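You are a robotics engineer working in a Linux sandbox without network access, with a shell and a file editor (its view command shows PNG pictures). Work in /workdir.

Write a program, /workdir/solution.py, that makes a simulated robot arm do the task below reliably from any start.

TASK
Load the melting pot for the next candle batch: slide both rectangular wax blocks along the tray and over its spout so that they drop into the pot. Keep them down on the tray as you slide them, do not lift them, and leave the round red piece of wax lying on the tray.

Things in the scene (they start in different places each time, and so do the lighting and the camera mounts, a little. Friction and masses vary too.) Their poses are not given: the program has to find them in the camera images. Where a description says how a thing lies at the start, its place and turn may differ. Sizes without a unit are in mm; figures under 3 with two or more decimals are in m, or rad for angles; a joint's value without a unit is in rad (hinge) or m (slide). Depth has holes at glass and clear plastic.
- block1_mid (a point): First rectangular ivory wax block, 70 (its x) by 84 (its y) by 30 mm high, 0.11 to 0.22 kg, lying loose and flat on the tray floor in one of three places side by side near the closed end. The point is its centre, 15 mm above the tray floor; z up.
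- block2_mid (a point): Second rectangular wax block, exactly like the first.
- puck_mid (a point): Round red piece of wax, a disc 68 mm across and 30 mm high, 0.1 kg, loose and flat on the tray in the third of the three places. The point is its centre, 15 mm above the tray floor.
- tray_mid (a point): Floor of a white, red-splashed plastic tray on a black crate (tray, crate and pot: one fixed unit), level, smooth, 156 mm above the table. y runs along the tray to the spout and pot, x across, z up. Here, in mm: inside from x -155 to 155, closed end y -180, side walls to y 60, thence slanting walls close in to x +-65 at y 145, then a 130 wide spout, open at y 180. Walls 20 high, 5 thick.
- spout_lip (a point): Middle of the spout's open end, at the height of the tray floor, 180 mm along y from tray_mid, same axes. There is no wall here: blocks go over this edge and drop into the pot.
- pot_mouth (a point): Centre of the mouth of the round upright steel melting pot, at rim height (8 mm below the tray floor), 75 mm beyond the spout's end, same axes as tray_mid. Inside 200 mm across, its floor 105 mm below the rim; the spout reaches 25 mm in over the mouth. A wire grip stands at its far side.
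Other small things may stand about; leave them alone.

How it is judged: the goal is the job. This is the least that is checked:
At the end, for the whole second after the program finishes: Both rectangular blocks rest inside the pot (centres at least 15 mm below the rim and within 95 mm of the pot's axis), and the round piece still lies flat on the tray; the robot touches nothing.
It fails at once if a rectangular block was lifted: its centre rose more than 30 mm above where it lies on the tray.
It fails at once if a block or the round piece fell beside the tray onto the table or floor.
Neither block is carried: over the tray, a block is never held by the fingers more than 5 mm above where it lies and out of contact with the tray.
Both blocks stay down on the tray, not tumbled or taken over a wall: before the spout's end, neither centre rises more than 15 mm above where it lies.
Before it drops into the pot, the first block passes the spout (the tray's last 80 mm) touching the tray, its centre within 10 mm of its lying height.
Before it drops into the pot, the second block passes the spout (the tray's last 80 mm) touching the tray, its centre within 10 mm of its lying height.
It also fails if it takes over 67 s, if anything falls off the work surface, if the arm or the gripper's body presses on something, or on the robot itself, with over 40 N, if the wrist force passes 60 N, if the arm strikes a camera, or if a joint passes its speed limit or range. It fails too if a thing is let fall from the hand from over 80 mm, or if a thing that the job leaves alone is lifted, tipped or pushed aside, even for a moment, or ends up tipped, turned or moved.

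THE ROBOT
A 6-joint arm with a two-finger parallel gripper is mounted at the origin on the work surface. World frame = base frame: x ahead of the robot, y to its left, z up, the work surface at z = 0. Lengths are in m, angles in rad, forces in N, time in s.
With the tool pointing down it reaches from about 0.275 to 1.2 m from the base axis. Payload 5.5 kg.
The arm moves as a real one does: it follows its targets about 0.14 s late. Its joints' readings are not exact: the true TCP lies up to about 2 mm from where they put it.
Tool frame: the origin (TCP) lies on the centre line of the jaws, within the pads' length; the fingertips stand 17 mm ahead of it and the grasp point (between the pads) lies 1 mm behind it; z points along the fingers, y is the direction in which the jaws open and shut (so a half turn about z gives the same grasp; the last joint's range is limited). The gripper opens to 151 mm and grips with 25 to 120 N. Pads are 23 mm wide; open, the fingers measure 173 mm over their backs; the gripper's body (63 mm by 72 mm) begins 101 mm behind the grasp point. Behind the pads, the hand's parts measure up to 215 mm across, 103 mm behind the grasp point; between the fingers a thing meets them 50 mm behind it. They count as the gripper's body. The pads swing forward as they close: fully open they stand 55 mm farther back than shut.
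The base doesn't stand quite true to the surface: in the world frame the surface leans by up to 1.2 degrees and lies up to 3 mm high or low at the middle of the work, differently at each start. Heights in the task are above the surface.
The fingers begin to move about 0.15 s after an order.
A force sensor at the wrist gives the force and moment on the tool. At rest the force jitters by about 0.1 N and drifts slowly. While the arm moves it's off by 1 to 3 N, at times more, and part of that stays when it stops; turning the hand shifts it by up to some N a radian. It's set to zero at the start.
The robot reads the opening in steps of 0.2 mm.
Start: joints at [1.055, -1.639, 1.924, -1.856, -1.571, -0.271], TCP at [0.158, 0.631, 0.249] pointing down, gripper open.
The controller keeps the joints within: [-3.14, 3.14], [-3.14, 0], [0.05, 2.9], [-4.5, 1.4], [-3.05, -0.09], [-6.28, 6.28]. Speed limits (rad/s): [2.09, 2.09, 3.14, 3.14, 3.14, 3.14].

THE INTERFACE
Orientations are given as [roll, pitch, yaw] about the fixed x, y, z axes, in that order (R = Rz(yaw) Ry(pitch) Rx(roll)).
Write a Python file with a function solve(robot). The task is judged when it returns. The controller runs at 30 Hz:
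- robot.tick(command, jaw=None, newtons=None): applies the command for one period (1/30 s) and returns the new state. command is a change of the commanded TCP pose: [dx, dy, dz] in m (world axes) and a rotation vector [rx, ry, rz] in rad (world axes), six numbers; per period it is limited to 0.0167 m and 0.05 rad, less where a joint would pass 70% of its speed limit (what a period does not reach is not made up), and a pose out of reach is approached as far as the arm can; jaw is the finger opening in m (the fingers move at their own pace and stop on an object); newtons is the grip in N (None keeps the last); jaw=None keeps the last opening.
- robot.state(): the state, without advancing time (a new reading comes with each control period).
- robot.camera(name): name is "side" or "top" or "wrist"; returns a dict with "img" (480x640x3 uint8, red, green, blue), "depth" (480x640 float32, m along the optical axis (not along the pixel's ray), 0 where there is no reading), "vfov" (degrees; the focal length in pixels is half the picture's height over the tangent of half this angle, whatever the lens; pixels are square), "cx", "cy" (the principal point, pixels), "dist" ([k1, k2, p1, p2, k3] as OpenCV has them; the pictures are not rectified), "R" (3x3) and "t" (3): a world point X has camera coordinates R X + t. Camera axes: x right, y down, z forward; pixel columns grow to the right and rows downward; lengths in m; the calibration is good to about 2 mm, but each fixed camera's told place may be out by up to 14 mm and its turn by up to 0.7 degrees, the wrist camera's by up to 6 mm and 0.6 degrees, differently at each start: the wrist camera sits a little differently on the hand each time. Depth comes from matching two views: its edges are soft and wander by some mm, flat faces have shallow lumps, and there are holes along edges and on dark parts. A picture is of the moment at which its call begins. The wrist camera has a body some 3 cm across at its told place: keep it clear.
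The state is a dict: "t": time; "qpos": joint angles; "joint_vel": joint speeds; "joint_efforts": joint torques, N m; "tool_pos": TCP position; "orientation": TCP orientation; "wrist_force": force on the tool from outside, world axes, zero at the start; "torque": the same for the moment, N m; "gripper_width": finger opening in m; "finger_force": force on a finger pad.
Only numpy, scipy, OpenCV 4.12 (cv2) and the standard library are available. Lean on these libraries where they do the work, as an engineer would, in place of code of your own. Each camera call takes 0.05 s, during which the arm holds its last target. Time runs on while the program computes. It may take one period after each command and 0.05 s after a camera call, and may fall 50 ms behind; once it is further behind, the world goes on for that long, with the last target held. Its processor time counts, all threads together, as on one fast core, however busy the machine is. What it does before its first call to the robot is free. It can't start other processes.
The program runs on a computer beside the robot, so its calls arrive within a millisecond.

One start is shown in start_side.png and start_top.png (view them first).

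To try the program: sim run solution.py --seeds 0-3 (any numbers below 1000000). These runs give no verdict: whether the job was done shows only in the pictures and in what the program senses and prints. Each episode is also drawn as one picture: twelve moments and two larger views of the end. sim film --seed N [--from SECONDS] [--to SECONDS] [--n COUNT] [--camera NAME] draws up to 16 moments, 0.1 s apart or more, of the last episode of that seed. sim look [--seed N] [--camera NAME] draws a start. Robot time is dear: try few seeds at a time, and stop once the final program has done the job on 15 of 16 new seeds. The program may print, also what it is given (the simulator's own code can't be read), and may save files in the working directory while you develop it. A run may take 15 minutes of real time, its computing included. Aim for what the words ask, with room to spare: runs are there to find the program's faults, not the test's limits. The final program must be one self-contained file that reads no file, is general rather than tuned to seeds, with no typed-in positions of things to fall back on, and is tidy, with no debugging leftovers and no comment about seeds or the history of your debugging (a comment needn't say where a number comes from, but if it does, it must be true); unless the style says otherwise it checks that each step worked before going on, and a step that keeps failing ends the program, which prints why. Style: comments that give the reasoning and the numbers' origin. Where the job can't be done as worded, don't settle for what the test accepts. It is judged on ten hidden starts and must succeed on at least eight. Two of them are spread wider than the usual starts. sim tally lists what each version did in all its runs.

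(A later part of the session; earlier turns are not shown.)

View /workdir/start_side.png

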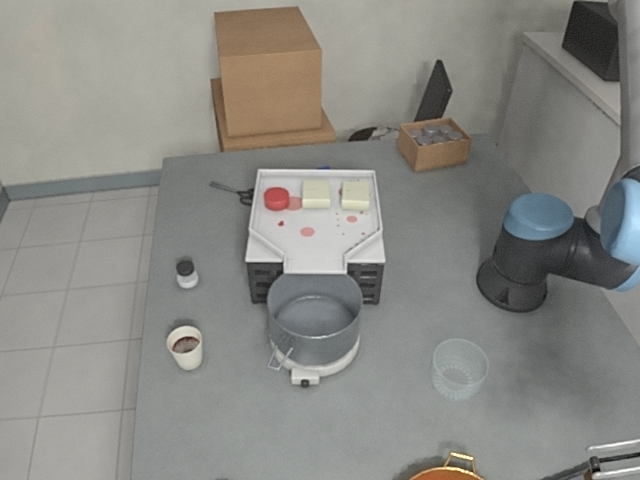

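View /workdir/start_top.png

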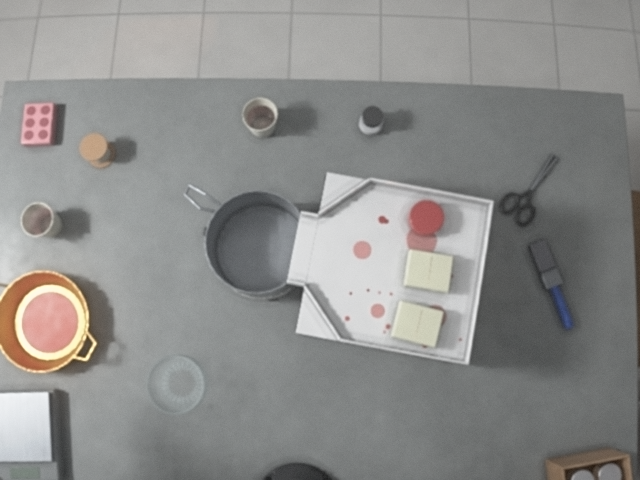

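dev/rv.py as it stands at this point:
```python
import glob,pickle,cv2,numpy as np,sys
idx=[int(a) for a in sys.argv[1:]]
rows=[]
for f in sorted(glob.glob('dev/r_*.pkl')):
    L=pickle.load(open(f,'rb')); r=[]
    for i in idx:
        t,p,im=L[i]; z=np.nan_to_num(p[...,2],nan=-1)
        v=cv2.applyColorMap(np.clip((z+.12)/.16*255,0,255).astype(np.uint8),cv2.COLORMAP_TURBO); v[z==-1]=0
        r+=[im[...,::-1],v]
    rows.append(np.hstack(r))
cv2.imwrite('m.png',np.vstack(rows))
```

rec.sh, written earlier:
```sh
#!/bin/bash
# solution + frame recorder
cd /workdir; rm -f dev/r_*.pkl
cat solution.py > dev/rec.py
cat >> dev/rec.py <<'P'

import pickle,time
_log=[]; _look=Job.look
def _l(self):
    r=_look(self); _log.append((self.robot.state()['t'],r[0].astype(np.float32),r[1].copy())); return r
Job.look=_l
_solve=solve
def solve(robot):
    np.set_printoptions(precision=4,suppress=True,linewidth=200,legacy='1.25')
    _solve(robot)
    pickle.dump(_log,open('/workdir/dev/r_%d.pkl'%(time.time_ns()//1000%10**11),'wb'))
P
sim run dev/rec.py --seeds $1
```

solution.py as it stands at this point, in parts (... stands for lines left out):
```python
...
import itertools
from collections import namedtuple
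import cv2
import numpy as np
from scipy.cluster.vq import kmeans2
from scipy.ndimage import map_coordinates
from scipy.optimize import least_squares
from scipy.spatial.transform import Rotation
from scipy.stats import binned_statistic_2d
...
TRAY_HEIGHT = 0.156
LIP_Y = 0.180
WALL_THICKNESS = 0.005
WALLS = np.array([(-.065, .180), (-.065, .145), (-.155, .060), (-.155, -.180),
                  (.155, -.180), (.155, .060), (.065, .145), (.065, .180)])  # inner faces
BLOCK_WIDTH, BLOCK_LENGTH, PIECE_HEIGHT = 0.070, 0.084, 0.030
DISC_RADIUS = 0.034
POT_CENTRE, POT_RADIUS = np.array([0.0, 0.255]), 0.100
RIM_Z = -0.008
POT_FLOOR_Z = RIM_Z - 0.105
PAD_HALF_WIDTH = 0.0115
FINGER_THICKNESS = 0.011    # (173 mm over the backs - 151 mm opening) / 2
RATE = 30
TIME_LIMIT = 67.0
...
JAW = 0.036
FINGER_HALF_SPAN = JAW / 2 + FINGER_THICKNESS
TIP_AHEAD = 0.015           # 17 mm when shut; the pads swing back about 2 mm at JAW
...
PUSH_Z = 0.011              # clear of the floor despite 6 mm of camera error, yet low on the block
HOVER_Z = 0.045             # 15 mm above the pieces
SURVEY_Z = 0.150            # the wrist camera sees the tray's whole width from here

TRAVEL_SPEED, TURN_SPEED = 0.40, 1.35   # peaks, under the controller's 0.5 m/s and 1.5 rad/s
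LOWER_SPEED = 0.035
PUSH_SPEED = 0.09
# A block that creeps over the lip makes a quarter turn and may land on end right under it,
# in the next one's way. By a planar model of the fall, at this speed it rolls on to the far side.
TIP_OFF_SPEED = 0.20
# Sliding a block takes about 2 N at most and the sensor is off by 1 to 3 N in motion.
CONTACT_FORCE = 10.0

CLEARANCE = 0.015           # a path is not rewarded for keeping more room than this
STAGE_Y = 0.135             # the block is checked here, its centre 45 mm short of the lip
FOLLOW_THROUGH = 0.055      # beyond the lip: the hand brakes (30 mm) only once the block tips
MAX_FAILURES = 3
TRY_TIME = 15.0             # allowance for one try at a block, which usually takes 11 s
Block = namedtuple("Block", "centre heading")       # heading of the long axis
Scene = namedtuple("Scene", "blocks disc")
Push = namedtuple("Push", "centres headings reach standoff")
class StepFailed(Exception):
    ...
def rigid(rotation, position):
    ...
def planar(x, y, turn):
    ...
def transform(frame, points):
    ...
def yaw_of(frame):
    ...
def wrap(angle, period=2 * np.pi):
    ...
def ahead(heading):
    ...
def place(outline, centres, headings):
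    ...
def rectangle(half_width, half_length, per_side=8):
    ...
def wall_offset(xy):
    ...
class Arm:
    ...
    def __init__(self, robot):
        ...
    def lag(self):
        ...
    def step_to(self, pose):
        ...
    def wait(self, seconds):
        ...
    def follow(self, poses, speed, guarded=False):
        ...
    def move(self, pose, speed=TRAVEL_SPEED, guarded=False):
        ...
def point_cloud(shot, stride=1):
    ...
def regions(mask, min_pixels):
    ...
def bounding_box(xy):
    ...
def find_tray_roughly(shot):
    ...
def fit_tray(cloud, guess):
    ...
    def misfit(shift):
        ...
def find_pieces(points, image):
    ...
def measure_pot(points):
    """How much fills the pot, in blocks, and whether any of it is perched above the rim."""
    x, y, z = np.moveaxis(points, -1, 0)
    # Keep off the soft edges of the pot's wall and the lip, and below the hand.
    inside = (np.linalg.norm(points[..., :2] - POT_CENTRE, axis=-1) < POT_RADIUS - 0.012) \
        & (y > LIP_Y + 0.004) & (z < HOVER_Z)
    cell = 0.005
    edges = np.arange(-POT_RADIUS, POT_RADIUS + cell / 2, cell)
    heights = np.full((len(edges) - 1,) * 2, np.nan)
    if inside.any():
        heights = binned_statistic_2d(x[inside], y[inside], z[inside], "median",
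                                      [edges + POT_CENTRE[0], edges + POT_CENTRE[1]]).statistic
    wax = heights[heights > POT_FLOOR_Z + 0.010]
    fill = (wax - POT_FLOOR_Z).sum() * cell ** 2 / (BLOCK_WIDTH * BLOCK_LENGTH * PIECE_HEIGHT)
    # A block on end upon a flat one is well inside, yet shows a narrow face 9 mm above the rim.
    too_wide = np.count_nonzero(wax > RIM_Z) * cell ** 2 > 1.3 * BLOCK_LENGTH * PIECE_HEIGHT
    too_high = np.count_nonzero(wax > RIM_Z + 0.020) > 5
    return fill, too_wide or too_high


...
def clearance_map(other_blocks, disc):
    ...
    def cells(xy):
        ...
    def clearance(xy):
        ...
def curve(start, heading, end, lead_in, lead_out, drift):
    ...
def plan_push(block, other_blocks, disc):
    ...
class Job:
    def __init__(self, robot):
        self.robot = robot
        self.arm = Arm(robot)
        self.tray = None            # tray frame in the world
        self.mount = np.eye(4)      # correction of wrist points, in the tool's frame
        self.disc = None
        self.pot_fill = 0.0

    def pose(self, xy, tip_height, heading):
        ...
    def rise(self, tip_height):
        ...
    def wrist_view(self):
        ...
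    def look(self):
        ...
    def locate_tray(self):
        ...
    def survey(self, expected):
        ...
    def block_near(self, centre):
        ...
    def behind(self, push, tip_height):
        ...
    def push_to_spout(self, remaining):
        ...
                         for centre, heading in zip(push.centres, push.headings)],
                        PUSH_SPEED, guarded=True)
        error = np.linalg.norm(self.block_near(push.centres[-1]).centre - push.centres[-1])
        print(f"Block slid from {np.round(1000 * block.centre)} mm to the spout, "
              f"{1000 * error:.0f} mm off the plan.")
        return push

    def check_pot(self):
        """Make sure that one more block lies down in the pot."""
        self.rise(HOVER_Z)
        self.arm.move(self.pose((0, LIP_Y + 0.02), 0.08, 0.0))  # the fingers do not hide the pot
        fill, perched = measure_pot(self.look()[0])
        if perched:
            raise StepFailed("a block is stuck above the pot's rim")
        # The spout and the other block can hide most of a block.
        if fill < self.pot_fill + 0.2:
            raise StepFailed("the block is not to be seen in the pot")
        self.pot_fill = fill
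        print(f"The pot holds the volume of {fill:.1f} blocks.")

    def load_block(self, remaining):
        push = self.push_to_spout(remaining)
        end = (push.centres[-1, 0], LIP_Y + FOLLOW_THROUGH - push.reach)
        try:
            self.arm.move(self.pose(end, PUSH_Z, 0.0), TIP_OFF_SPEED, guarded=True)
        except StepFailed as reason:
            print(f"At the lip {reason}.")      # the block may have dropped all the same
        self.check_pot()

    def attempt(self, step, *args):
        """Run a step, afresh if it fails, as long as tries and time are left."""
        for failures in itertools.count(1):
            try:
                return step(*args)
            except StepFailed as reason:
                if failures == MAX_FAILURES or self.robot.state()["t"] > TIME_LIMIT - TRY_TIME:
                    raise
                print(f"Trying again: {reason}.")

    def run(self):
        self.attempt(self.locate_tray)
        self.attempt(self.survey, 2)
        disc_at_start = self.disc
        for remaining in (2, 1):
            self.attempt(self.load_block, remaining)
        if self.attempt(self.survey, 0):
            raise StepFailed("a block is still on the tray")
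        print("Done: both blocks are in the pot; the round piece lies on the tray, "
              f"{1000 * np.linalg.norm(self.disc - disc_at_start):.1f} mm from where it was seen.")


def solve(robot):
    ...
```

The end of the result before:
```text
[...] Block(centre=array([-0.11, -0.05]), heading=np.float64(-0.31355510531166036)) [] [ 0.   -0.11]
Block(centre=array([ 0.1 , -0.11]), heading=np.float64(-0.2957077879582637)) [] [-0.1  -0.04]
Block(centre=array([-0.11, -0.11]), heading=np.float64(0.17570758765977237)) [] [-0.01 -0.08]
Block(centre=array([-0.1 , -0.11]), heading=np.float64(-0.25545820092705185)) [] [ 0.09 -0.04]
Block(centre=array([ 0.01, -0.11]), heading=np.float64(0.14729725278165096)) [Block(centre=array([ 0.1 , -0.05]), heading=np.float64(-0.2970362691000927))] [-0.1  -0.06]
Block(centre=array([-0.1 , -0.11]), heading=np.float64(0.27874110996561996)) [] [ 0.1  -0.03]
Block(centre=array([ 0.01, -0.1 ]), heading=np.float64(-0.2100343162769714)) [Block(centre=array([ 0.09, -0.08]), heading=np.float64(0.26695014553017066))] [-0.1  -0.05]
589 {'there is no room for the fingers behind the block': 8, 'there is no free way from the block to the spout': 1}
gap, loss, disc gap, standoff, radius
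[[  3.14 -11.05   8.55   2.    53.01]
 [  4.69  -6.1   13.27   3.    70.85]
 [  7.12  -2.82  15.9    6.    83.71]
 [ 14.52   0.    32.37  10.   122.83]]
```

```bash
cd /workdir; python3 - <<'E'
s=open('solution.py').read()
a=s.index("# A block that creeps"); b=s.index("TIP_OFF_SPEED =")
s=s[:a]+'''# A block that creeps over the lip makes a quarter turn and may land on end right under it,
# in the next one's way. A planar model of the fall has it roll on across the pot at this speed.
'''+s[b:]
s=s.replace('''{1000 * np.linalg.norm(self.disc - disc_at_start):.1f} mm from''','''{1000 * np.linalg.norm(self.disc - disc_at_start):.0f} mm from''')
open('solution.py','w').write(s)
open('dev/fault.py','w').write(s+'''
_n={'low':0,'fol':0,'near':0}
_b=Job.behind
def b(self,push,h):
    if _n['low']==0:
        if h==PUSH_Z: _n['low']=1
        push=push._replace(standoff=-0.015)
    return _b(self,push,h)
Job.behind=b
_f=Arm.follow
def f(self,poses,speed,guarded=False):
    if len(poses)>5:
        _n['fol']+=1
        if _n['fol']==1:
            _f(self,poses[:22],speed,guarded); raise StepFailed('injected mid-push')
        if _n['fol']==3:
            _f(self,poses,speed,guarded); raise StepFailed('injected at spout')
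    _f(self,poses,speed,guarded)
Arm.follow=f
''')
E
sim run dev/fault.py --seeds 3
```

```text
seed 3: ran (50.01 s, 0.12 s of it while the program computed)
  peaks (forces smoothed over 0.04 s; joint_speed as a share of its limit): {'wrist_N': 22.82, 'joint_speed': 0.49}
  printed:
    Trying again: the fingers met 17 N of resistance.
    Trying again: injected mid-push.
    Block slid from [42. 31.] mm to the spout, 1 mm off the plan.
    The pot holds the volume of 1.2 blocks.
    Trying again: injected at spout.
    Block slid from [  0. 136.] mm to the spout, 1 mm off the plan.
    The pot holds the volume of 2.2 blocks.
    Done: both blocks are in the pot; the round piece lies on the tray, 0 mm from where it was seen.
seed 3 drawn, picture: /workdir/pics/film_17_3.png
1 run
```

```bash
cd /workdir; sed -n 1,75p solution.py; awk 'length>100' solution.py; sim run solution.py --seeds 100-107
```

```text
"""Slide both wax blocks along the tray and over its spout into the melting pot.

The blocks are never gripped. The two fingers, a little apart, push on a block's rear
face: with two contact points the block follows the hand through gentle curves.

1. The top camera finds the tray roughly.
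2. Two wrist views, half a turn apart, fix the tray and the wrist camera's mounting error.
3. Each block is pushed along a curve clear of walls and other pieces up to the spout,
   checked there, pushed over the lip, and looked for in the pot.

Units are m, rad, N and s. Plans are made in the tray's frame (x across, y towards the
spout, z up from its floor). A heading is a turn about z, zero towards the spout.
"""
import itertools
from collections import namedtuple

import cv2
import numpy as np
from scipy.cluster.vq import kmeans2
from scipy.ndimage import map_coordinates
from scipy.optimize import least_squares
from scipy.spatial.transform import Rotation
from scipy.stats import binned_statistic_2d

# Sizes from the task description.
TRAY_HEIGHT = 0.156
LIP_Y = 0.180
WALL_THICKNESS = 0.005
WALLS = np.array([(-.065, .180), (-.065, .145), (-.155, .060), (-.155, -.180),
                  (.155, -.180), (.155, .060), (.065, .145), (.065, .180)])  # inner faces
BLOCK_WIDTH, BLOCK_LENGTH, PIECE_HEIGHT = 0.070, 0.084, 0.030
DISC_RADIUS = 0.034
POT_CENTRE, POT_RADIUS = np.array([0.0, 0.255]), 0.100
RIM_Z = -0.008
POT_FLOOR_Z = RIM_Z - 0.105
PAD_HALF_WIDTH = 0.0115
FINGER_THICKNESS = 0.011    # (173 mm over the backs - 151 mm opening) / 2
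RATE = 30
TIME_LIMIT = 67.0

# The fingers span 58 mm at this opening: a wide base that still fits a 70 mm face.
JAW = 0.036
FINGER_HALF_SPAN = JAW / 2 + FINGER_THICKNESS
TIP_AHEAD = 0.015           # 17 mm when shut; the pads swing back about 2 mm at JAW

# Heights of the fingertips above the tray floor.
PUSH_Z = 0.011              # clear of the floor despite 6 mm of camera error, yet low on the block
HOVER_Z = 0.045             # 15 mm above the pieces
SURVEY_Z = 0.150            # the wrist camera sees the tray's whole width from here

TRAVEL_SPEED, TURN_SPEED = 0.40, 1.35   # peaks, under the controller's 0.5 m/s and 1.5 rad/s
LOWER_SPEED = 0.035
PUSH_SPEED = 0.09
# A block that creeps over the lip makes a quarter turn and may land on end right under it,
# in the next one's way. A planar model of the fall has it roll on across the pot at this speed.
TIP_OFF_SPEED = 0.20
# Sliding a block takes about 2 N at most and the sensor is off by 1 to 3 N in motion.
CONTACT_FORCE = 10.0

CLEARANCE = 0.015           # a path is not rewarded for keeping more room than this
STAGE_Y = 0.135             # the block is checked here, its centre 45 mm short of the lip
FOLLOW_THROUGH = 0.055      # beyond the lip: the hand brakes (30 mm) only once the block tips
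MAX_FAILURES = 3
TRY_TIME = 15.0             # allowance for one try at a block, which usually takes 11 s

Block = namedtuple("Block", "centre heading")       # heading of the long axis
Scene = namedtuple("Scene", "blocks disc")
Push = namedtuple("Push", "centres headings reach standoff")


class StepFailed(Exception):
    """A step did not work; the message says why."""


# ---------------------------------------------------------------- geometry
seed 100: ran (30.1 s, 0.12 s of it while the program computed)
  peaks (forces smoothed over 0.04 s; joint_speed as a share of its limit): {'wrist_N': 2.41, 'joint_speed': 0.45}
  printed:
    Block slid from [  1. -65.] mm to the spout, 1 mm off the plan.
    The pot holds the volume of 1.0 blocks.
    Block slid from [102. -83.] mm to the spout, 1 mm off the plan.
    The pot holds the volume of 2.0 blocks.
    Done: both blocks are in the pot; the round piece lies on the tray, 1 mm from where it was seen.
seed 101: ran (30.06 s, 0.11 s of it while the program computed)
  peaks (forces smoothed over 0.04 s; joint_speed as a share of its limit): {'wrist_N': 2.43, 'joint_speed': 0.47}
  printed:
    Block slid from [ -0. -91.] mm to the spout, 1 mm off the plan.
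    The pot holds the volume of 1.0 blocks.
    Block slid from [-102.  -50.] mm to the spout, 1 mm off the plan.
    The pot holds the volume of 2.3 blocks.
    Done: both blocks are in the pot; the round piece lies on the tray, 0 mm from where it was seen.
seed 102: ran (30.12 s, 0.11 s of it while the program computed)
  peaks (forces smoothed over 0.04 s; joint_speed as a share of its limit): {'wrist_N': 2.41, 'joint_speed': 0.55}
  printed:
    Block slid from [  2. -67.] mm to the spout, 1 mm off the plan.
    The pot holds the volume of 1.0 blocks.
    Block slid from [-98. -71.] mm to the spout, 1 mm off the plan.
    The pot holds the volume of 2.5 blocks.
    Done: both blocks are in the pot; the round piece lies on the tray, 1 mm from where it was seen.
seed 103: ran (36.21 s, 0.11 s of it while the program computed)
  peaks (forces smoothed over 0.04 s; joint_speed as a share of its limit): {'wrist_N': 2.43, 'joint_speed': 0.55}
  printed:
    Block slid from [ -1. -47.] mm to the spout, 1 mm off the plan.
    The pot holds the volume of 1.1 blocks.
    Block slid from [-97. -86.] mm to the spout, 1 mm off the plan.
    Trying again: a block is stuck above the pot's rim.
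    Trying again: 0 of 1 blocks are to be seen on the tray.
    Stopped: 0 of 1 blocks are to be seen on the tray.
seed 104: ran (29.86 s, 0.11 s of it while the program computed)
  peaks (forces smoothed over 0.04 s; joint_speed as a share of its limit): {'wrist_N': 2.41, 'joint_speed': 0.44}
  printed:
    Block slid from [  3. -55.] mm to the spout, 1 mm off the plan.
    The pot holds the volume of 1.0 blocks.
    Block slid from [-102.  -58.] mm to the spout, 1 mm off the plan.
    The pot holds the volume of 2.7 blocks.
    Done: both blocks are in the pot; the round piece lies on the tray, 0 mm from where it was seen.
seed 105: ran (30.06 s, 0.11 s of it while the program computed)
  peaks (forces smoothed over 0.04 s; joint_speed as a share of its limit): {'wrist_N': 2.39, 'joint_speed': 0.44}
  printed:
    Block slid from [ -4. -80.] mm to the spout, 1 mm off the plan.
    The pot holds the volume of 1.0 blocks.
    Block slid from [101. -78.] mm to the spout, 2 mm off the plan.
    The pot holds the volume of 1.9 blocks.
    Done: both blocks are in the pot; the round piece lies on the tray, 0 mm from where it was seen.
seed 106: ran (30.26 s, 0.11 s of it while the program computed)
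  peaks (forces smoothed over 0.04 s; joint_speed as a share of its limit): {'wrist_N': 2.42, 'joint_speed': 0.47}
  printed:
    Block slid from [  5. -85.] mm to the spout, 1 mm off the plan.
    The pot holds the volume of 1.0 blocks.
    Block slid from [-95. -85.] mm to the spout, 1 mm off the plan.
    The pot holds the volume of 2.5 blocks.
    Done: both blocks are in the pot; the round piece lies on the tray, 0 mm from where it was seen.
seed 107: ran (30.32 s, 0.13 s of it while the program computed)
  peaks (forces smoothed over 0.04 s; joint_speed as a share of its limit): {'wrist_N': 2.41, 'joint_speed': 0.51}
  printed:
    Block slid from [ -4. -87.] mm to the spout, 1 mm off the plan.
    The pot holds the volume of 1.1 blocks.
    Block slid from [-100.  -88.] mm to the spout, 1 mm off the plan.
    The pot holds the volume of 2.1 blocks.
    Done: both blocks are in the pot; the round piece lies on the tray, 0 mm from where it was seen.
seed 100 drawn, picture: /workdir/pics/film_25_100.png
seed 101 drawn, picture: /workdir/pics/film_25_101.png
seed 102 drawn, picture: /workdir/pics/film_25_102.png
seed 103 drawn, picture: /workdir/pics/film_25_103.png
seed 104 drawn, picture: /workdir/pics/film_25_104.png
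seed 105 drawn, picture: /workdir/pics/film_25_105.png
seed 106 drawn, picture: /workdir/pics/film_25_106.png
seed 107 drawn, picture: /workdir/pics/film_25_107.png
8 run
```

View /workdir/pics/film_25_103.png

```bash
cd /workdir; sim film --seed 103 --from 24.5 --to 29 --n 16 --camera wrist
```

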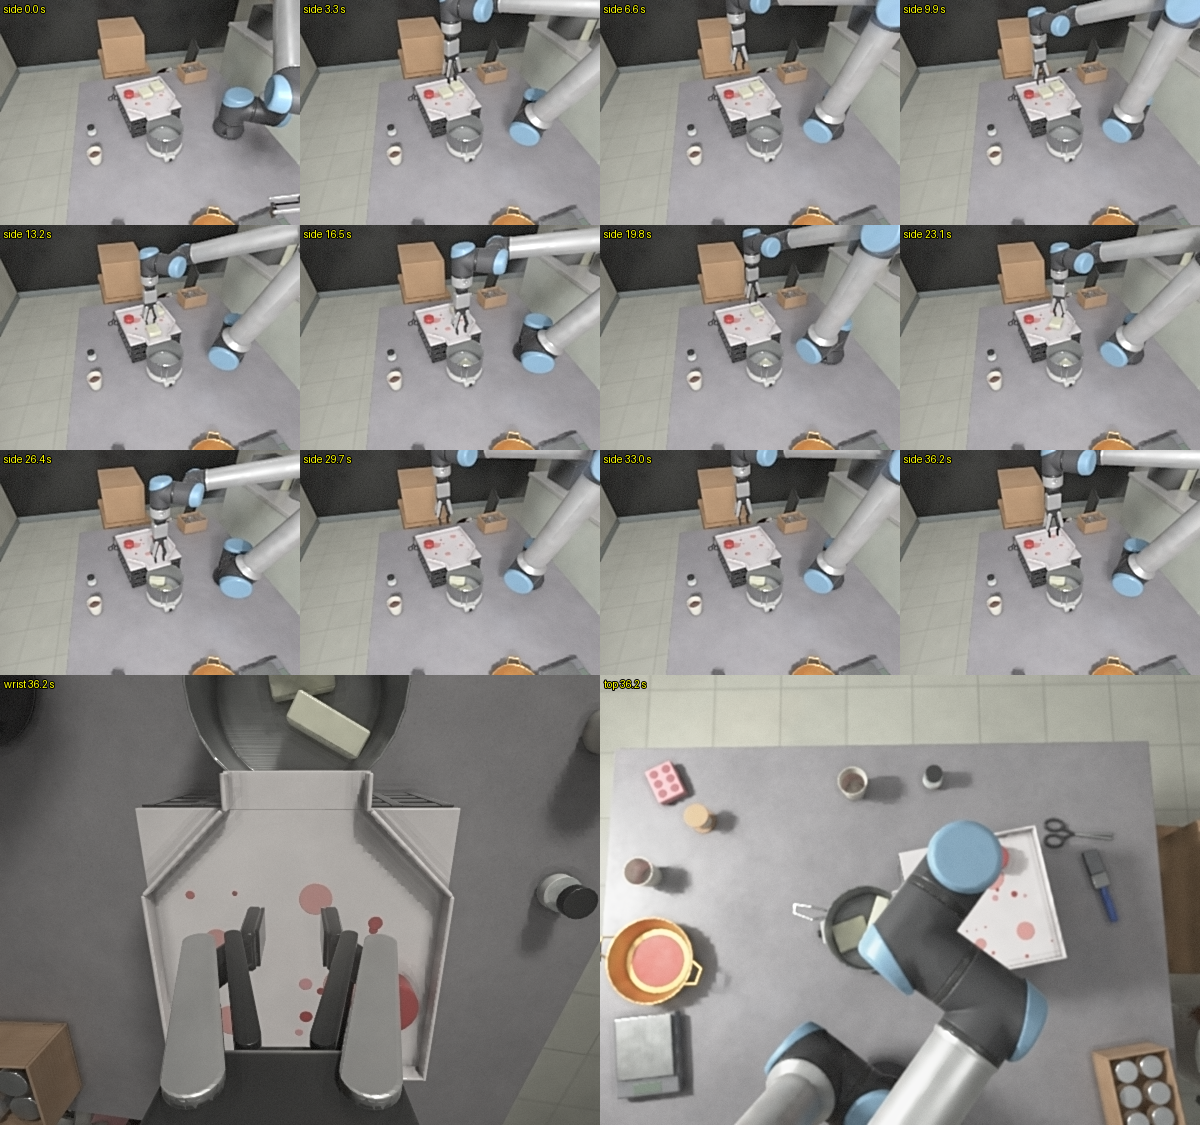

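```text
picture: /workdir/pics/part_1_103.png
```

View /workdir/pics/part_1_103.png

```bash
cd /workdir; mkdir -p dev/keep; cp dev/r_*.pkl dev/keep/; dev/rec.sh 103; python3 - <<'E'
import sys,glob,pickle; sys.path.insert(0,'/workdir')
from solution import *
L=pickle.load(open(glob.glob('/workdir/dev/r_*.pkl')[0],'rb')); p=L[8][1]
ins=(np.linalg.norm(p[...,:2]-POT_CENTRE,axis=-1)<.088)&(p[...,1]>.184)&(p[...,2]<.045)
z=(p[ins][:,2]-POT_FLOOR_Z)*1000; print(np.histogram(z,np.arange(-5,140,5))); print(measure_pot(p))
E
python3 dev/rv.py 4 8
```

View /workdir/m.png

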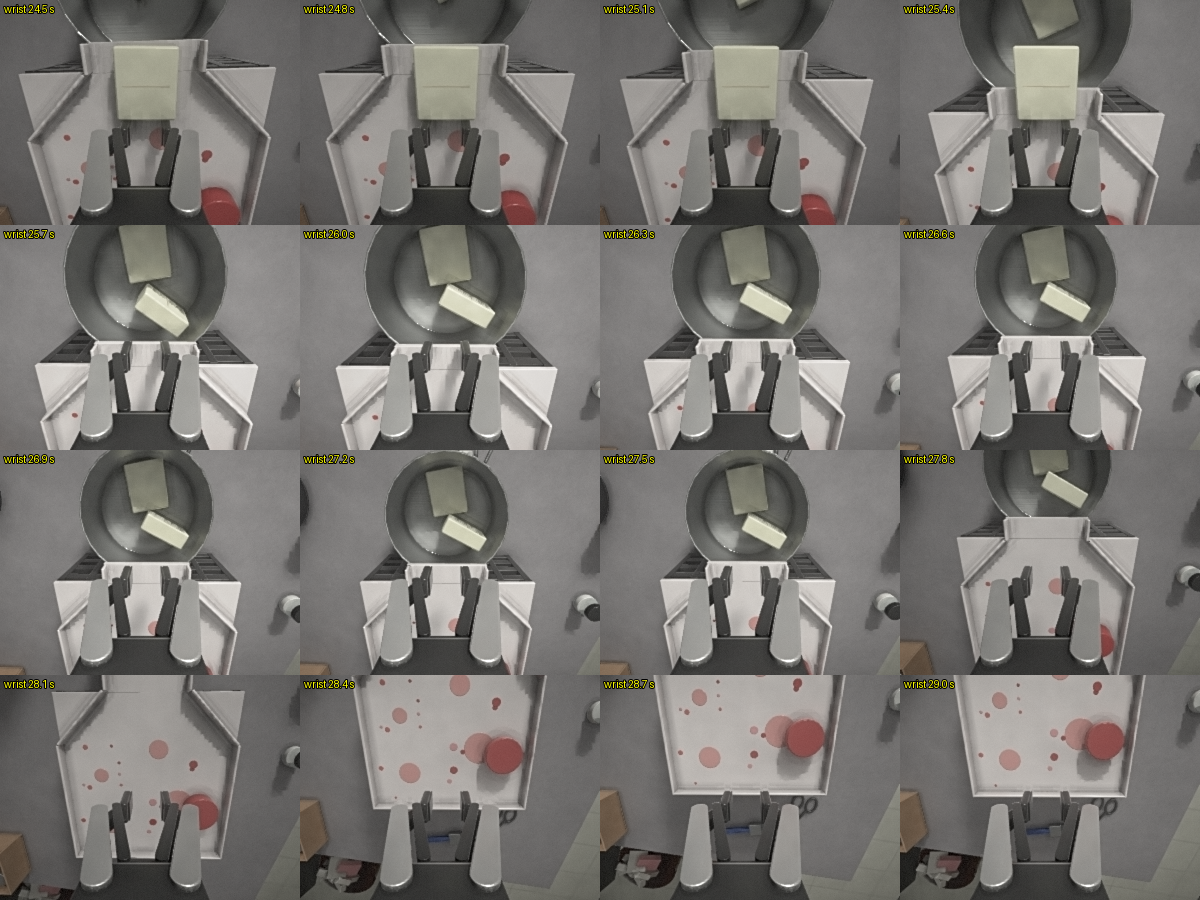

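```text
seed 103: ran (30.07 s, 0.12 s of it while the program computed)
  peaks (forces smoothed over 0.04 s; joint_speed as a share of its limit): {'wrist_N': 2.43, 'joint_speed': 0.55}
  printed:
    Block slid from [ -1. -47.] mm to the spout, 1 mm off the plan.
    The pot holds the volume of 1.1 blocks.
    Block slid from [-97. -87.] mm to the spout, 1 mm off the plan.
    The pot holds the volume of 2.4 blocks.
    Done: both blocks are in the pot; the round piece lies on the tray, 0 mm from where it was seen.
seed 103 drawn, picture: /workdir/pics/film_26_103.png
1 run
(array([1986, 1131,   93,   88,   81,  109, 1099,  789,   24,   33,   28,
         35,   39,   63,  555,  210,    0,    0,    0,    0,    0,    0,
          0,    0,    0,    5,    4,    0]), array([ -5,   0,   5,  10,  15,  20,  25,  30,  35,  40,  45,  50,  55,
        60,  65,  70,  75,  80,  85,  90,  95, 100, 105, 110, 115, 120,
       125, 130, 135]))
(np.float64(2.3521779641992664), np.False_)
```

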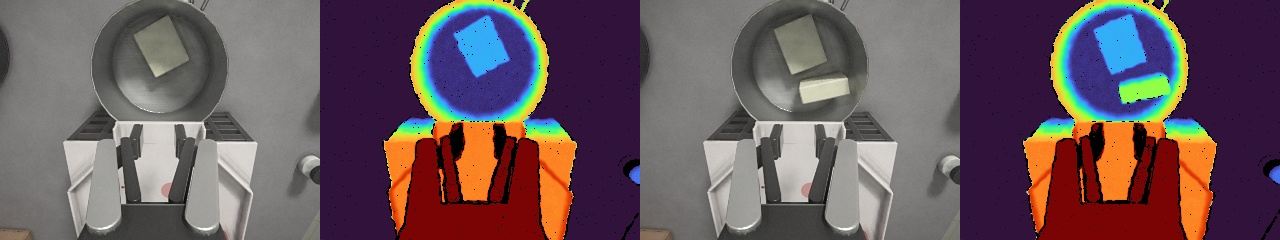

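```bash
cd /workdir; cp dev/r_*.pkl dev/keep/; python3 - <<'E'
import sys,glob,pickle; sys.path.insert(0,'/workdir')
from solution import *
for f in sorted(glob.glob('/workdir/dev/keep/r_*.pkl')):
  L=pickle.load(open(f,'rb'))
  for i in (4,8):
    p=L[i][1]
    ins=(np.linalg.norm(p[...,:2]-POT_CENTRE,axis=-1)<.088)&(p[...,1]>.184)&(p[...,2]<.045)&(p[...,2]>RIM_Z)
    print(i,ins.sum(),(p[ins][::2][:5]*1000).round().tolist(),np.argwhere(ins)[::2][:5].tolist())
E
```

```text
4 19 [[-33.0, 191.0, 29.0], [-28.0, 194.0, 40.0], [-27.0, 188.0, 26.0], [-39.0, 184.0, 21.0], [23.0, 191.0, 36.0]] [[123, 135], [124, 138], [124, 140], [125, 132], [125, 175]]
8 9 [[-27.0, 187.0, 23.0], [-24.0, 186.0, 26.0], [-24.0, 186.0, 28.0], [-23.0, 186.0, 32.0], [19.0, 185.0, 43.0]] [[124, 140], [125, 142], [126, 142], [127, 142], [131, 172]]
4 8 [[-38.0, 188.0, 23.0], [-30.0, 188.0, 29.0], [19.0, 190.0, 32.0], [34.0, 187.0, 32.0]] [[121, 132], [122, 137], [122, 171], [124, 182]]
8 6 [[-39.0, 188.0, 24.0], [25.0, 186.0, 18.0], [18.0, 194.0, 42.0]] [[121, 131], [121, 175], [122, 171]]
4 16 [[26.0, 184.0, 6.0], [-34.0, 190.0, 24.0], [23.0, 195.0, 39.0], [31.0, 191.0, 27.0], [-35.0, 193.0, 40.0]] [[116, 176], [117, 135], [117, 175], [117, 180], [119, 132]]
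8 17 [[-36.0, 190.0, 25.0], [24.0, 189.0, 22.0], [26.0, 194.0, 35.0], [28.0, 197.0, 43.0], [-36.0, 192.0, 35.0]] [[117, 133], [117, 175], [117, 177], [117, 179], [118, 132]]
4 12 [[-34.0, 192.0, 25.0], [29.0, 193.0, 30.0], [21.0, 189.0, 26.0], [23.0, 193.0, 38.0], [-40.0, 186.0, 23.0]] [[119, 133], [119, 177], [121, 171], [121, 173], [122, 129]]
8 10 [[-32.0, 196.0, 40.0], [34.0, 188.0, 21.0], [35.0, 191.0, 32.0], [-21.0, 191.0, 38.0], [-39.0, 186.0, 37.0]] [[120, 133], [120, 180], [121, 181], [123, 141], [126, 128]]
4 16 [[-28.0, 190.0, 26.0], [-26.0, 185.0, 16.0], [24.0, 193.0, 39.0], [28.0, 187.0, 23.0], [31.0, 188.0, 27.0]] [[121, 138], [121, 140], [122, 175], [122, 177], [122, 179]]
8 18 [[-35.0, 186.0, 17.0], [-31.0, 191.0, 29.0], [-30.0, 185.0, 14.0], [-33.0, 194.0, 40.0], [-24.0, 193.0, 38.0]] [[121, 134], [121, 136], [121, 138], [122, 133], [122, 140]]
4 8 [[-30.0, 194.0, 42.0], [-31.0, 184.0, 18.0], [26.0, 193.0, 41.0], [-25.0, 187.0, 31.0]] [[122, 134], [122, 136], [123, 175], [124, 139]]
8 15 [[-38.0, 187.0, 24.0], [-33.0, 192.0, 38.0], [-31.0, 192.0, 37.0], [-30.0, 185.0, 20.0], [31.0, 185.0, 19.0]] [[122, 130], [122, 132], [122, 134], [122, 136], [122, 178]]
4 23 [[-33.0, 187.0, 13.0], [-30.0, 187.0, 15.0], [-28.0, 185.0, 8.0], [-35.0, 189.0, 23.0], [-24.0, 196.0, 41.0]] [[122, 138], [122, 140], [122, 142], [123, 136], [123, 142]]
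8 16 [[-33.0, 186.0, 12.0], [-30.0, 185.0, 10.0], [-27.0, 185.0, 10.0], [-23.0, 197.0, 43.0], [27.0, 192.0, 31.0]] [[122, 138], [122, 140], [122, 142], [123, 142], [123, 179]]
```

```bash
cd /workdir; python3 - <<'E'
s=open('solution.py').read()
def rep(a,b):
    global s
    assert s.count(a)==1,a
    s=s.replace(a,b)
def between(a,b,new):
    global s
    i=s.index(a); j=s.index(b,i) if b else len(s)
    s=s[:i]+new+s[j:]
rep('''        & (y > LIP_Y + 0.004) & (z < HOVER_Z)
''','''        & (y > LIP_Y + 0.004) & (z < 0.06)
    # Above the rim only solid patches count: the fingers' soft edges scatter points there.
    solid = regions(inside & (z > RIM_Z), 60)
    inside = np.any([inside & (z <= RIM_Z), *solid], axis=0)
''')
between("    def check_pot","    def attempt",'''    def check_pot(self):
        """Make sure that one more block is down in the pot; returns how full that is."""
        self.rise(HOVER_Z)
        # From here the camera sees the whole pot, with the fingers in front of the tray.
        self.arm.move(self.pose((0, LIP_Y + 0.01), SURVEY_Z, 0.0))
        fill, perched = measure_pot(self.look()[0])
        if perched:
            raise StepFailed("a block is stuck above the pot's rim")
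        # The spout and the other block can hide most of a block.
        if fill < self.pot_fill + 0.2:
            raise StepFailed("the block is not to be seen in the pot")
        return fill

    def slide_block(self, remaining):
        push = self.push_to_spout(remaining)
        end = (push.centres[-1, 0], LIP_Y + FOLLOW_THROUGH - push.reach)
        try:
            self.arm.move(self.pose(end, PUSH_Z, 0.0), TIP_OFF_SPEED, guarded=True)
        except StepFailed as reason:
            print(f"At the lip {reason}.")
            self.check_pot()        # the block may have dropped all the same

''')
rep('''            self.attempt(self.load_block, remaining)
''','''            self.attempt(self.slide_block, remaining)
            self.pot_fill = self.attempt(self.check_pot)
            print(f"The pot holds about {self.pot_fill:.1f} blocks by volume.")
''')
rep("        self.pot_fill = 0.0\n","        self.pot_fill = 0.0         # in blocks\n")
open('solution.py','w').write(s)
E
python3 - <<'E'
import sys,glob,pickle; sys.path.insert(0,'/workdir')
from solution import *
for f in sorted(glob.glob('/workdir/dev/keep/r_*.pkl')):
  L=pickle.load(open(f,'rb')); print([(round(float(a),2),bool(b)) for a,b in (measure_pot(L[i][1]) for i in (4,8))],end=' ')
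  # synthetic: raise the wax so that its top is 9 mm above the rim
  p=L[4][1].copy(); m=(np.linalg.norm(p[...,:2]-POT_CENTRE,axis=-1)<.088)&(p[...,2]>POT_FLOOR_Z+.02)&(p[...,2]<RIM_Z)
  top=np.percentile(p[m][:,2],80); p[...,2][m]+=RIM_Z+.009-top; print('top',round((top-POT_FLOOR_Z)*1000),'raised ->',measure_pot(p)[1])
E
sim run solution.py --seeds 200-207
```

```text
[(1.0, False), (2.59, False)] top 30 raised -> True
[(1.2, False), (2.33, False)] top 84 raised -> False
[(1.02, False), (1.99, False)] top 30 raised -> True
[(1.0, False), (2.61, False)] top 30 raised -> True
[(1.26, False), (2.01, False)] top 83 raised -> False
[(1.0, False), (1.78, False)] top 30 raised -> True
[(1.05, False), (2.27, False)] top 31 raised -> True
seed 200: ran (30.04 s, 0.12 s of it while the program computed)
  peaks (forces smoothed over 0.04 s; joint_speed as a share of its limit): {'wrist_N': 2.4, 'joint_speed': 0.44}
  printed:
    Block slid from [ -5. -51.] mm to the spout, 0 mm off the plan.
    The pot holds about 1.0 blocks by volume.
    Block slid from [-98. -67.] mm to the spout, 1 mm off the plan.
    The pot holds about 2.1 blocks by volume.
    Done: both blocks are in the pot; the round piece lies on the tray, 1 mm from where it was seen.
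seed 201: ran (30.23 s, 0.12 s of it while the program computed)
  peaks (forces smoothed over 0.04 s; joint_speed as a share of its limit): {'wrist_N': 2.39, 'joint_speed': 0.45}
  printed:
    Block slid from [ -3. -92.] mm to the spout, 1 mm off the plan.
    The pot holds about 1.0 blocks by volume.
    Block slid from [104. -49.] mm to the spout, 0 mm off the plan.
    The pot holds about 2.5 blocks by volume.
    Done: both blocks are in the pot; the round piece lies on the tray, 0 mm from where it was seen.
seed 202: ran (30.57 s, 0.12 s of it while the program computed)
  peaks (forces smoothed over 0.04 s; joint_speed as a share of its limit): {'wrist_N': 2.42, 'joint_speed': 0.46}
  printed:
    Block slid from [ 97. -51.] mm to the spout, 1 mm off the plan.
    The pot holds about 1.0 blocks by volume.
    Block slid from [-101.  -72.] mm to the spout, 1 mm off the plan.
    The pot holds about 2.4 blocks by volume.
    Done: both blocks are in the pot; the round piece lies on the tray, 1 mm from where it was seen.
seed 203: ran (30.03 s, 0.12 s of it while the program computed)
  peaks (forces smoothed over 0.04 s; joint_speed as a share of its limit): {'wrist_N': 2.44, 'joint_speed': 0.51}
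  printed:
    Block slid from [  3. -54.] mm to the spout, 0 mm off the plan.
    The pot holds about 1.0 blocks by volume.
    Block slid from [-100.  -54.] mm to the spout, 1 mm off the plan.
    The pot holds about 2.1 blocks by volume.
    Done: both blocks are in the pot; the round piece lies on the tray, 1 mm from where it was seen.
seed 204: ran (30.91 s, 0.09 s of it while the program computed)
  peaks (forces smoothed over 0.04 s; joint_speed as a share of its limit): {'wrist_N': 2.37, 'joint_speed': 0.44}
  printed:
    Block slid from [104. -58.] mm to the spout, 0 mm off the plan.
    The pot holds about 1.0 blocks by volume.
    Block slid from [-105.  -82.] mm to the spout, 1 mm off the plan.
    The pot holds about 1.8 blocks by volume.
    Done: both blocks are in the pot; the round piece lies on the tray, 0 mm from where it was seen.
seed 205: ran (29.99 s, 0.11 s of it while the program computed)
  peaks (forces smoothed over 0.04 s; joint_speed as a share of its limit): {'wrist_N': 2.41, 'joint_speed': 0.44}
  printed:
    Block slid from [ -0. -54.] mm to the spout, 0 mm off the plan.
    The pot holds about 1.0 blocks by volume.
    Block slid from [ 99. -49.] mm to the spout, 0 mm off the plan.
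    The pot holds about 2.4 blocks by volume.
    Done: both blocks are in the pot; the round piece lies on the tray, 1 mm from where it was seen.
seed 206: ran (30.37 s, 0.12 s of it while the program computed)
  peaks (forces smoothed over 0.04 s; joint_speed as a share of its limit): {'wrist_N': 2.41, 'joint_speed': 0.54}
  printed:
    Block slid from [  4. -88.] mm to the spout, 1 mm off the plan.
    The pot holds about 1.0 blocks by volume.
    Block slid from [101. -53.] mm to the spout, 0 mm off the plan.
    The pot holds about 1.9 blocks by volume.
    Done: both blocks are in the pot; the round piece lies on the tray, 0 mm from where it was seen.
seed 207: ran (30.02 s, 0.1 s of it while the program computed)
  peaks (forces smoothed over 0.04 s; joint_speed as a share of its limit): {'wrist_N': 2.41, 'joint_speed': 0.48}
  printed:
    Block slid from [  1. -68.] mm to the spout, 1 mm off the plan.
    The pot holds about 1.0 blocks by volume.
    Block slid from [-97. -70.] mm to the spout, 1 mm off the plan.
    The pot holds about 2.2 blocks by volume.
    Done: both blocks are in the pot; the round piece lies on the tray, 0 mm from where it was seen.
seed 200 drawn, picture: /workdir/pics/film_34_200.png
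seed 201 drawn, picture: /workdir/pics/film_34_201.png
seed 202 drawn, picture: /workdir/pics/film_34_202.png
seed 203 drawn, picture: /workdir/pics/film_34_203.png
seed 204 drawn, picture: /workdir/pics/film_34_204.png
seed 205 drawn, picture: /workdir/pics/film_34_205.png
seed 206 drawn, picture: /workdir/pics/film_34_206.png
seed 207 drawn, picture: /workdir/pics/film_34_207.png
8 run
```

```bash
cd /workdir; sim run solution.py --seeds 208-215 | grep -v drawn; for s in $(seq 200 215); do sim film --seed $s --from 27.3 --to 28.3 --n 4 --camera wrist; done; sim tally
```

```text
seed 208: ran (30.57 s, 0.12 s of it while the program computed)
  peaks (forces smoothed over 0.04 s; joint_speed as a share of its limit): {'wrist_N': 2.4, 'joint_speed': 0.53}
  printed:
    Block slid from [ -5. -80.] mm to the spout, 1 mm off the plan.
    The pot holds about 1.0 blocks by volume.
    Block slid from [ 98. -85.] mm to the spout, 1 mm off the plan.
    The pot holds about 2.1 blocks by volume.
    Done: both blocks are in the pot; the round piece lies on the tray, 0 mm from where it was seen.
seed 209: ran (30.83 s, 0.12 s of it while the program computed)
  peaks (forces smoothed over 0.04 s; joint_speed as a share of its limit): {'wrist_N': 2.41, 'joint_speed': 0.45}
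  printed:
    Block slid from [ 96. -76.] mm to the spout, 1 mm off the plan.
    The pot holds about 1.0 blocks by volume.
    Block slid from [-104.  -58.] mm to the spout, 1 mm off the plan.
    The pot holds about 2.5 blocks by volume.
    Done: both blocks are in the pot; the round piece lies on the tray, 0 mm from where it was seen.
seed 210: ran (29.97 s, 0.12 s of it while the program computed)
  peaks (forces smoothed over 0.04 s; joint_speed as a share of its limit): {'wrist_N': 2.44, 'joint_speed': 0.45}
  printed:
    Block slid from [  4. -52.] mm to the spout, 1 mm off the plan.
    The pot holds about 0.9 blocks by volume.
    Block slid from [-105.  -66.] mm to the spout, 1 mm off the plan.
    The pot holds about 1.8 blocks by volume.
    Done: both blocks are in the pot; the round piece lies on the tray, 1 mm from where it was seen.
seed 211: ran (29.82 s, 0.13 s of it while the program computed)
  peaks (forces smoothed over 0.04 s; joint_speed as a share of its limit): {'wrist_N': 2.41, 'joint_speed': 0.44}
  printed:
    Block slid from [  0. -62.] mm to the spout, 0 mm off the plan.
    The pot holds about 1.0 blocks by volume.
    Block slid from [-101.  -47.] mm to the spout, 0 mm off the plan.
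    The pot holds about 1.8 blocks by volume.
    Done: both blocks are in the pot; the round piece lies on the tray, 1 mm from where it was seen.
seed 212: ran (30.17 s, 0.12 s of it while the program computed)
  peaks (forces smoothed over 0.04 s; joint_speed as a share of its limit): {'wrist_N': 2.4, 'joint_speed': 0.49}
  printed:
    Block slid from [  1. -67.] mm to the spout, 0 mm off the plan.
    The pot holds about 1.2 blocks by volume.
    Block slid from [ 97. -58.] mm to the spout, 1 mm off the plan.
    The pot holds about 2.3 blocks by volume.
    Done: both blocks are in the pot; the round piece lies on the tray, 1 mm from where it was seen.
seed 213: ran (30.16 s, 0.11 s of it while the program computed)
  peaks (forces smoothed over 0.04 s; joint_speed as a share of its limit): {'wrist_N': 2.36, 'joint_speed': 0.44}
  printed:
    Block slid from [ -2. -75.] mm to the spout, 1 mm off the plan.
    The pot holds about 1.2 blocks by volume.
    Block slid from [-99. -54.] mm to the spout, 1 mm off the plan.
    The pot holds about 2.2 blocks by volume.
    Done: both blocks are in the pot; the round piece lies on the tray, 2 mm from where it was seen.
seed 214: ran (30.08 s, 0.1 s of it while the program computed)
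  peaks (forces smoothed over 0.04 s; joint_speed as a share of its limit): {'wrist_N': 2.41, 'joint_speed': 0.51}
  printed:
    Block slid from [  4. -62.] mm to the spout, 0 mm off the plan.
    The pot holds about 1.0 blocks by volume.
    Block slid from [100. -61.] mm to the spout, 1 mm off the plan.
    The pot holds about 2.1 blocks by volume.
    Done: both blocks are in the pot; the round piece lies on the tray, 0 mm from where it was seen.
seed 215: ran (30.22 s, 0.11 s of it while the program computed)
  peaks (forces smoothed over 0.04 s; joint_speed as a share of its limit): {'wrist_N': 2.41, 'joint_speed': 0.46}
  printed:
    Block slid from [ -3. -63.] mm to the spout, 1 mm off the plan.
    The pot holds about 1.0 blocks by volume.
    Block slid from [104. -77.] mm to the spout, 1 mm off the plan.
    The pot holds about 2.1 blocks by volume.
    Done: both blocks are in the pot; the round piece lies on the tray, 0 mm from where it was seen.
8 run
picture: /workdir/pics/part_2_200.png
picture: /workdir/pics/part_3_201.png
picture: /workdir/pics/part_4_202.png
picture: /workdir/pics/part_5_203.png
picture: /workdir/pics/part_6_204.png
picture: /workdir/pics/part_7_205.png
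picture: /workdir/pics/part_8_206.png
picture: /workdir/pics/part_9_207.png
picture: /workdir/pics/part_10_208.png
picture: /workdir/pics/part_11_209.png
picture: /workdir/pics/part_12_210.png
picture: /workdir/pics/part_13_211.png
picture: /workdir/pics/part_14_212.png
picture: /workdir/pics/part_15_213.png
picture: /workdir/pics/part_16_214.png
picture: /workdir/pics/part_17_215.png
version 1, dev/grab.py: 6 runs, on seeds 0-5; peak wrist force 0 N, highest fall 0 mm, largest shift of a thing to be left alone 0 mm
version 2, dev/probe.py: 2 runs, on seeds 1-2; peak wrist force 13 N, highest fall 0 mm, largest shift of a thing to be left alone 0 mm
version 3, dev/rec.py: 2 runs, on seeds 1-2; peak wrist force 2 N, highest fall 45 mm, largest shift of a thing to be left alone 0 mm
version 4, dev/rec.py: 6 runs, on seeds 2-7; peak wrist force 2 N, highest fall 45 mm, largest shift of a thing to be left alone 1 mm
version 5, dev/fault.py: 1 runs, on seeds 3; peak wrist force 23 N, highest fall 41 mm, largest shift of a thing to be left alone 1 mm
version 6, solution.py: 8 runs, on seeds 100-107; peak wrist force 2 N, highest fall 38 mm, largest shift of a thing to be left alone 1 mm
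version 7, dev/rec.py: 1 runs, on seeds 103; peak wrist force 2 N, highest fall 39 mm, largest shift of a thing to be left alone 0 mm
version 8, solution.py as it stands: 16 runs, on seeds 200-215; peak wrist force 2 N, highest fall 46 mm, largest shift of a thing to be left alone 1 mm
```

```bash
cd /workdir; printf 'def solve(robot):\n    for _ in range(900): robot.tick([0]*6)\n' > dev/idle.py; sim run dev/idle.py --seeds 3; sim tally | tail -1; python3 - <<'E'
import cv2,glob,numpy as np
T=[]
for s in range(200,216):
    a=cv2.imread(glob.glob(f'pics/part_*_{s}.png')[0]); e=cv2.imread(glob.glob(f'pics/film_*_{s}.png')[0])
    h,w=a.shape[:2]; p=a[:,w//4:w//2] if w>3*h else a[:h//2,w//2:]
    T.append(np.hstack([cv2.resize(p,(260,195)),cv2.resize(e[675:,:600],(260,195))]))
cv2.imwrite('m.png',np.vstack([np.hstack(T[i:i+4]) for i in range(0,16,4)]))
E
```

View /workdir/m.png

```text
seed 3: ran (31.3 s)
  peaks (forces smoothed over 0.04 s; joint_speed as a share of its limit): {'wrist_N': 0.04, 'joint_speed': 0.0}
seed 3 drawn, picture: /workdir/pics/film_43_3.png
1 run
version 9, dev/idle.py: 1 runs, on seeds 3; peak wrist force 0 N, highest fall 0 mm, largest shift of a thing to be left alone 1 mm
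```

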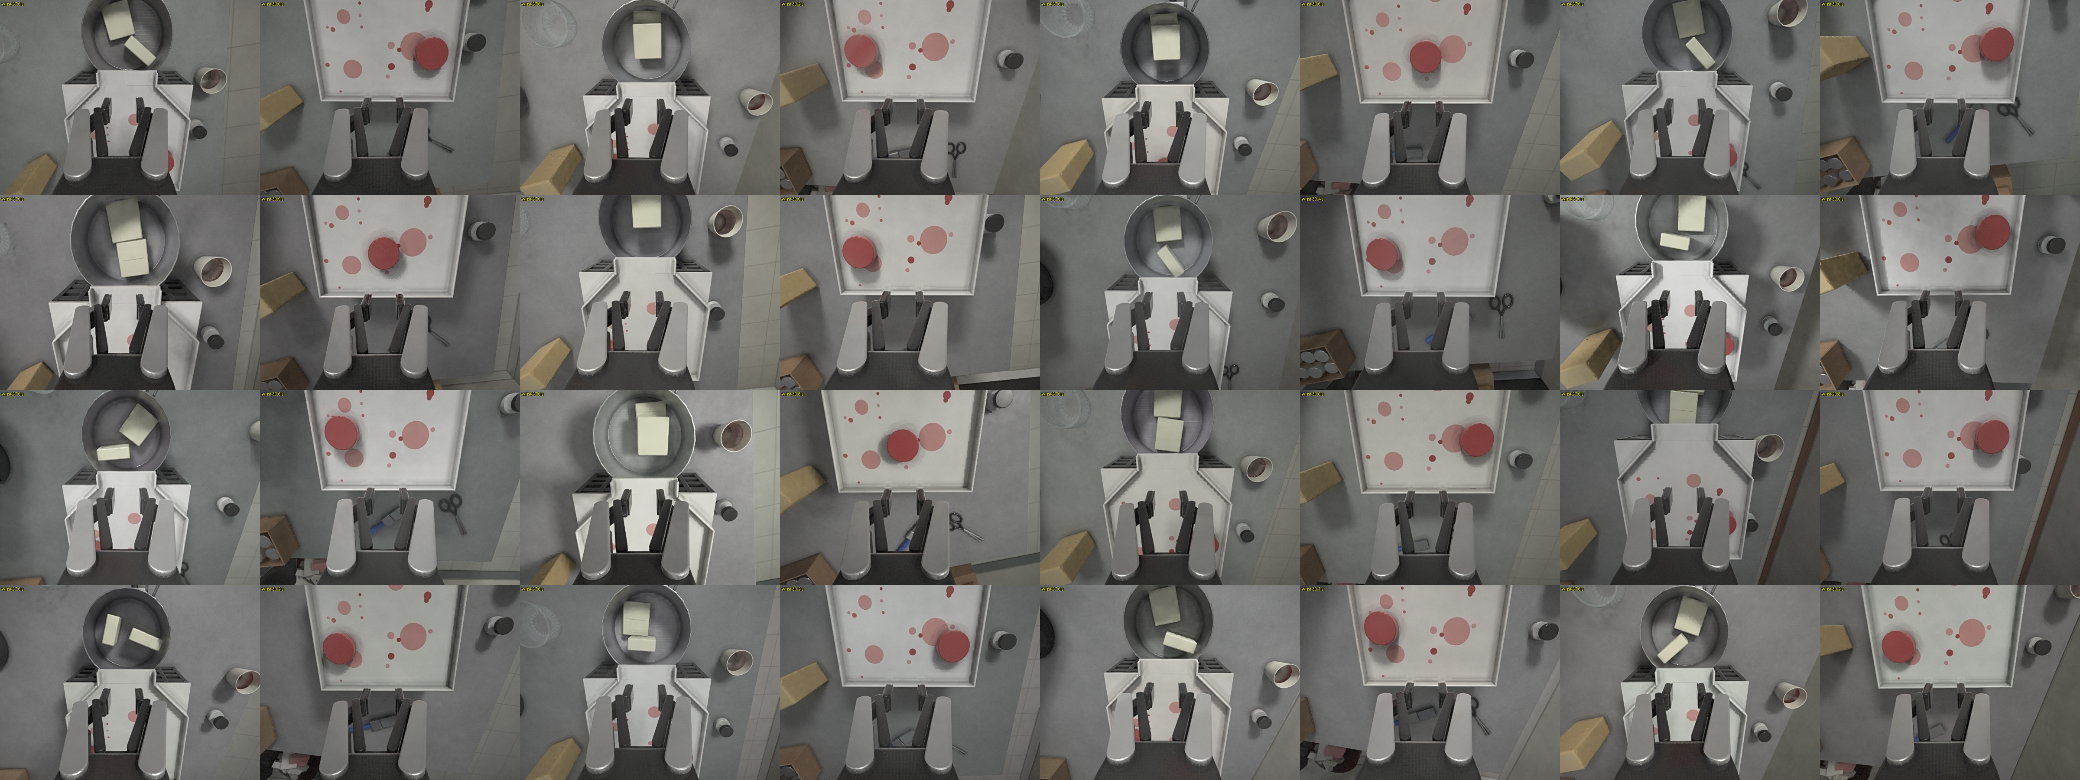

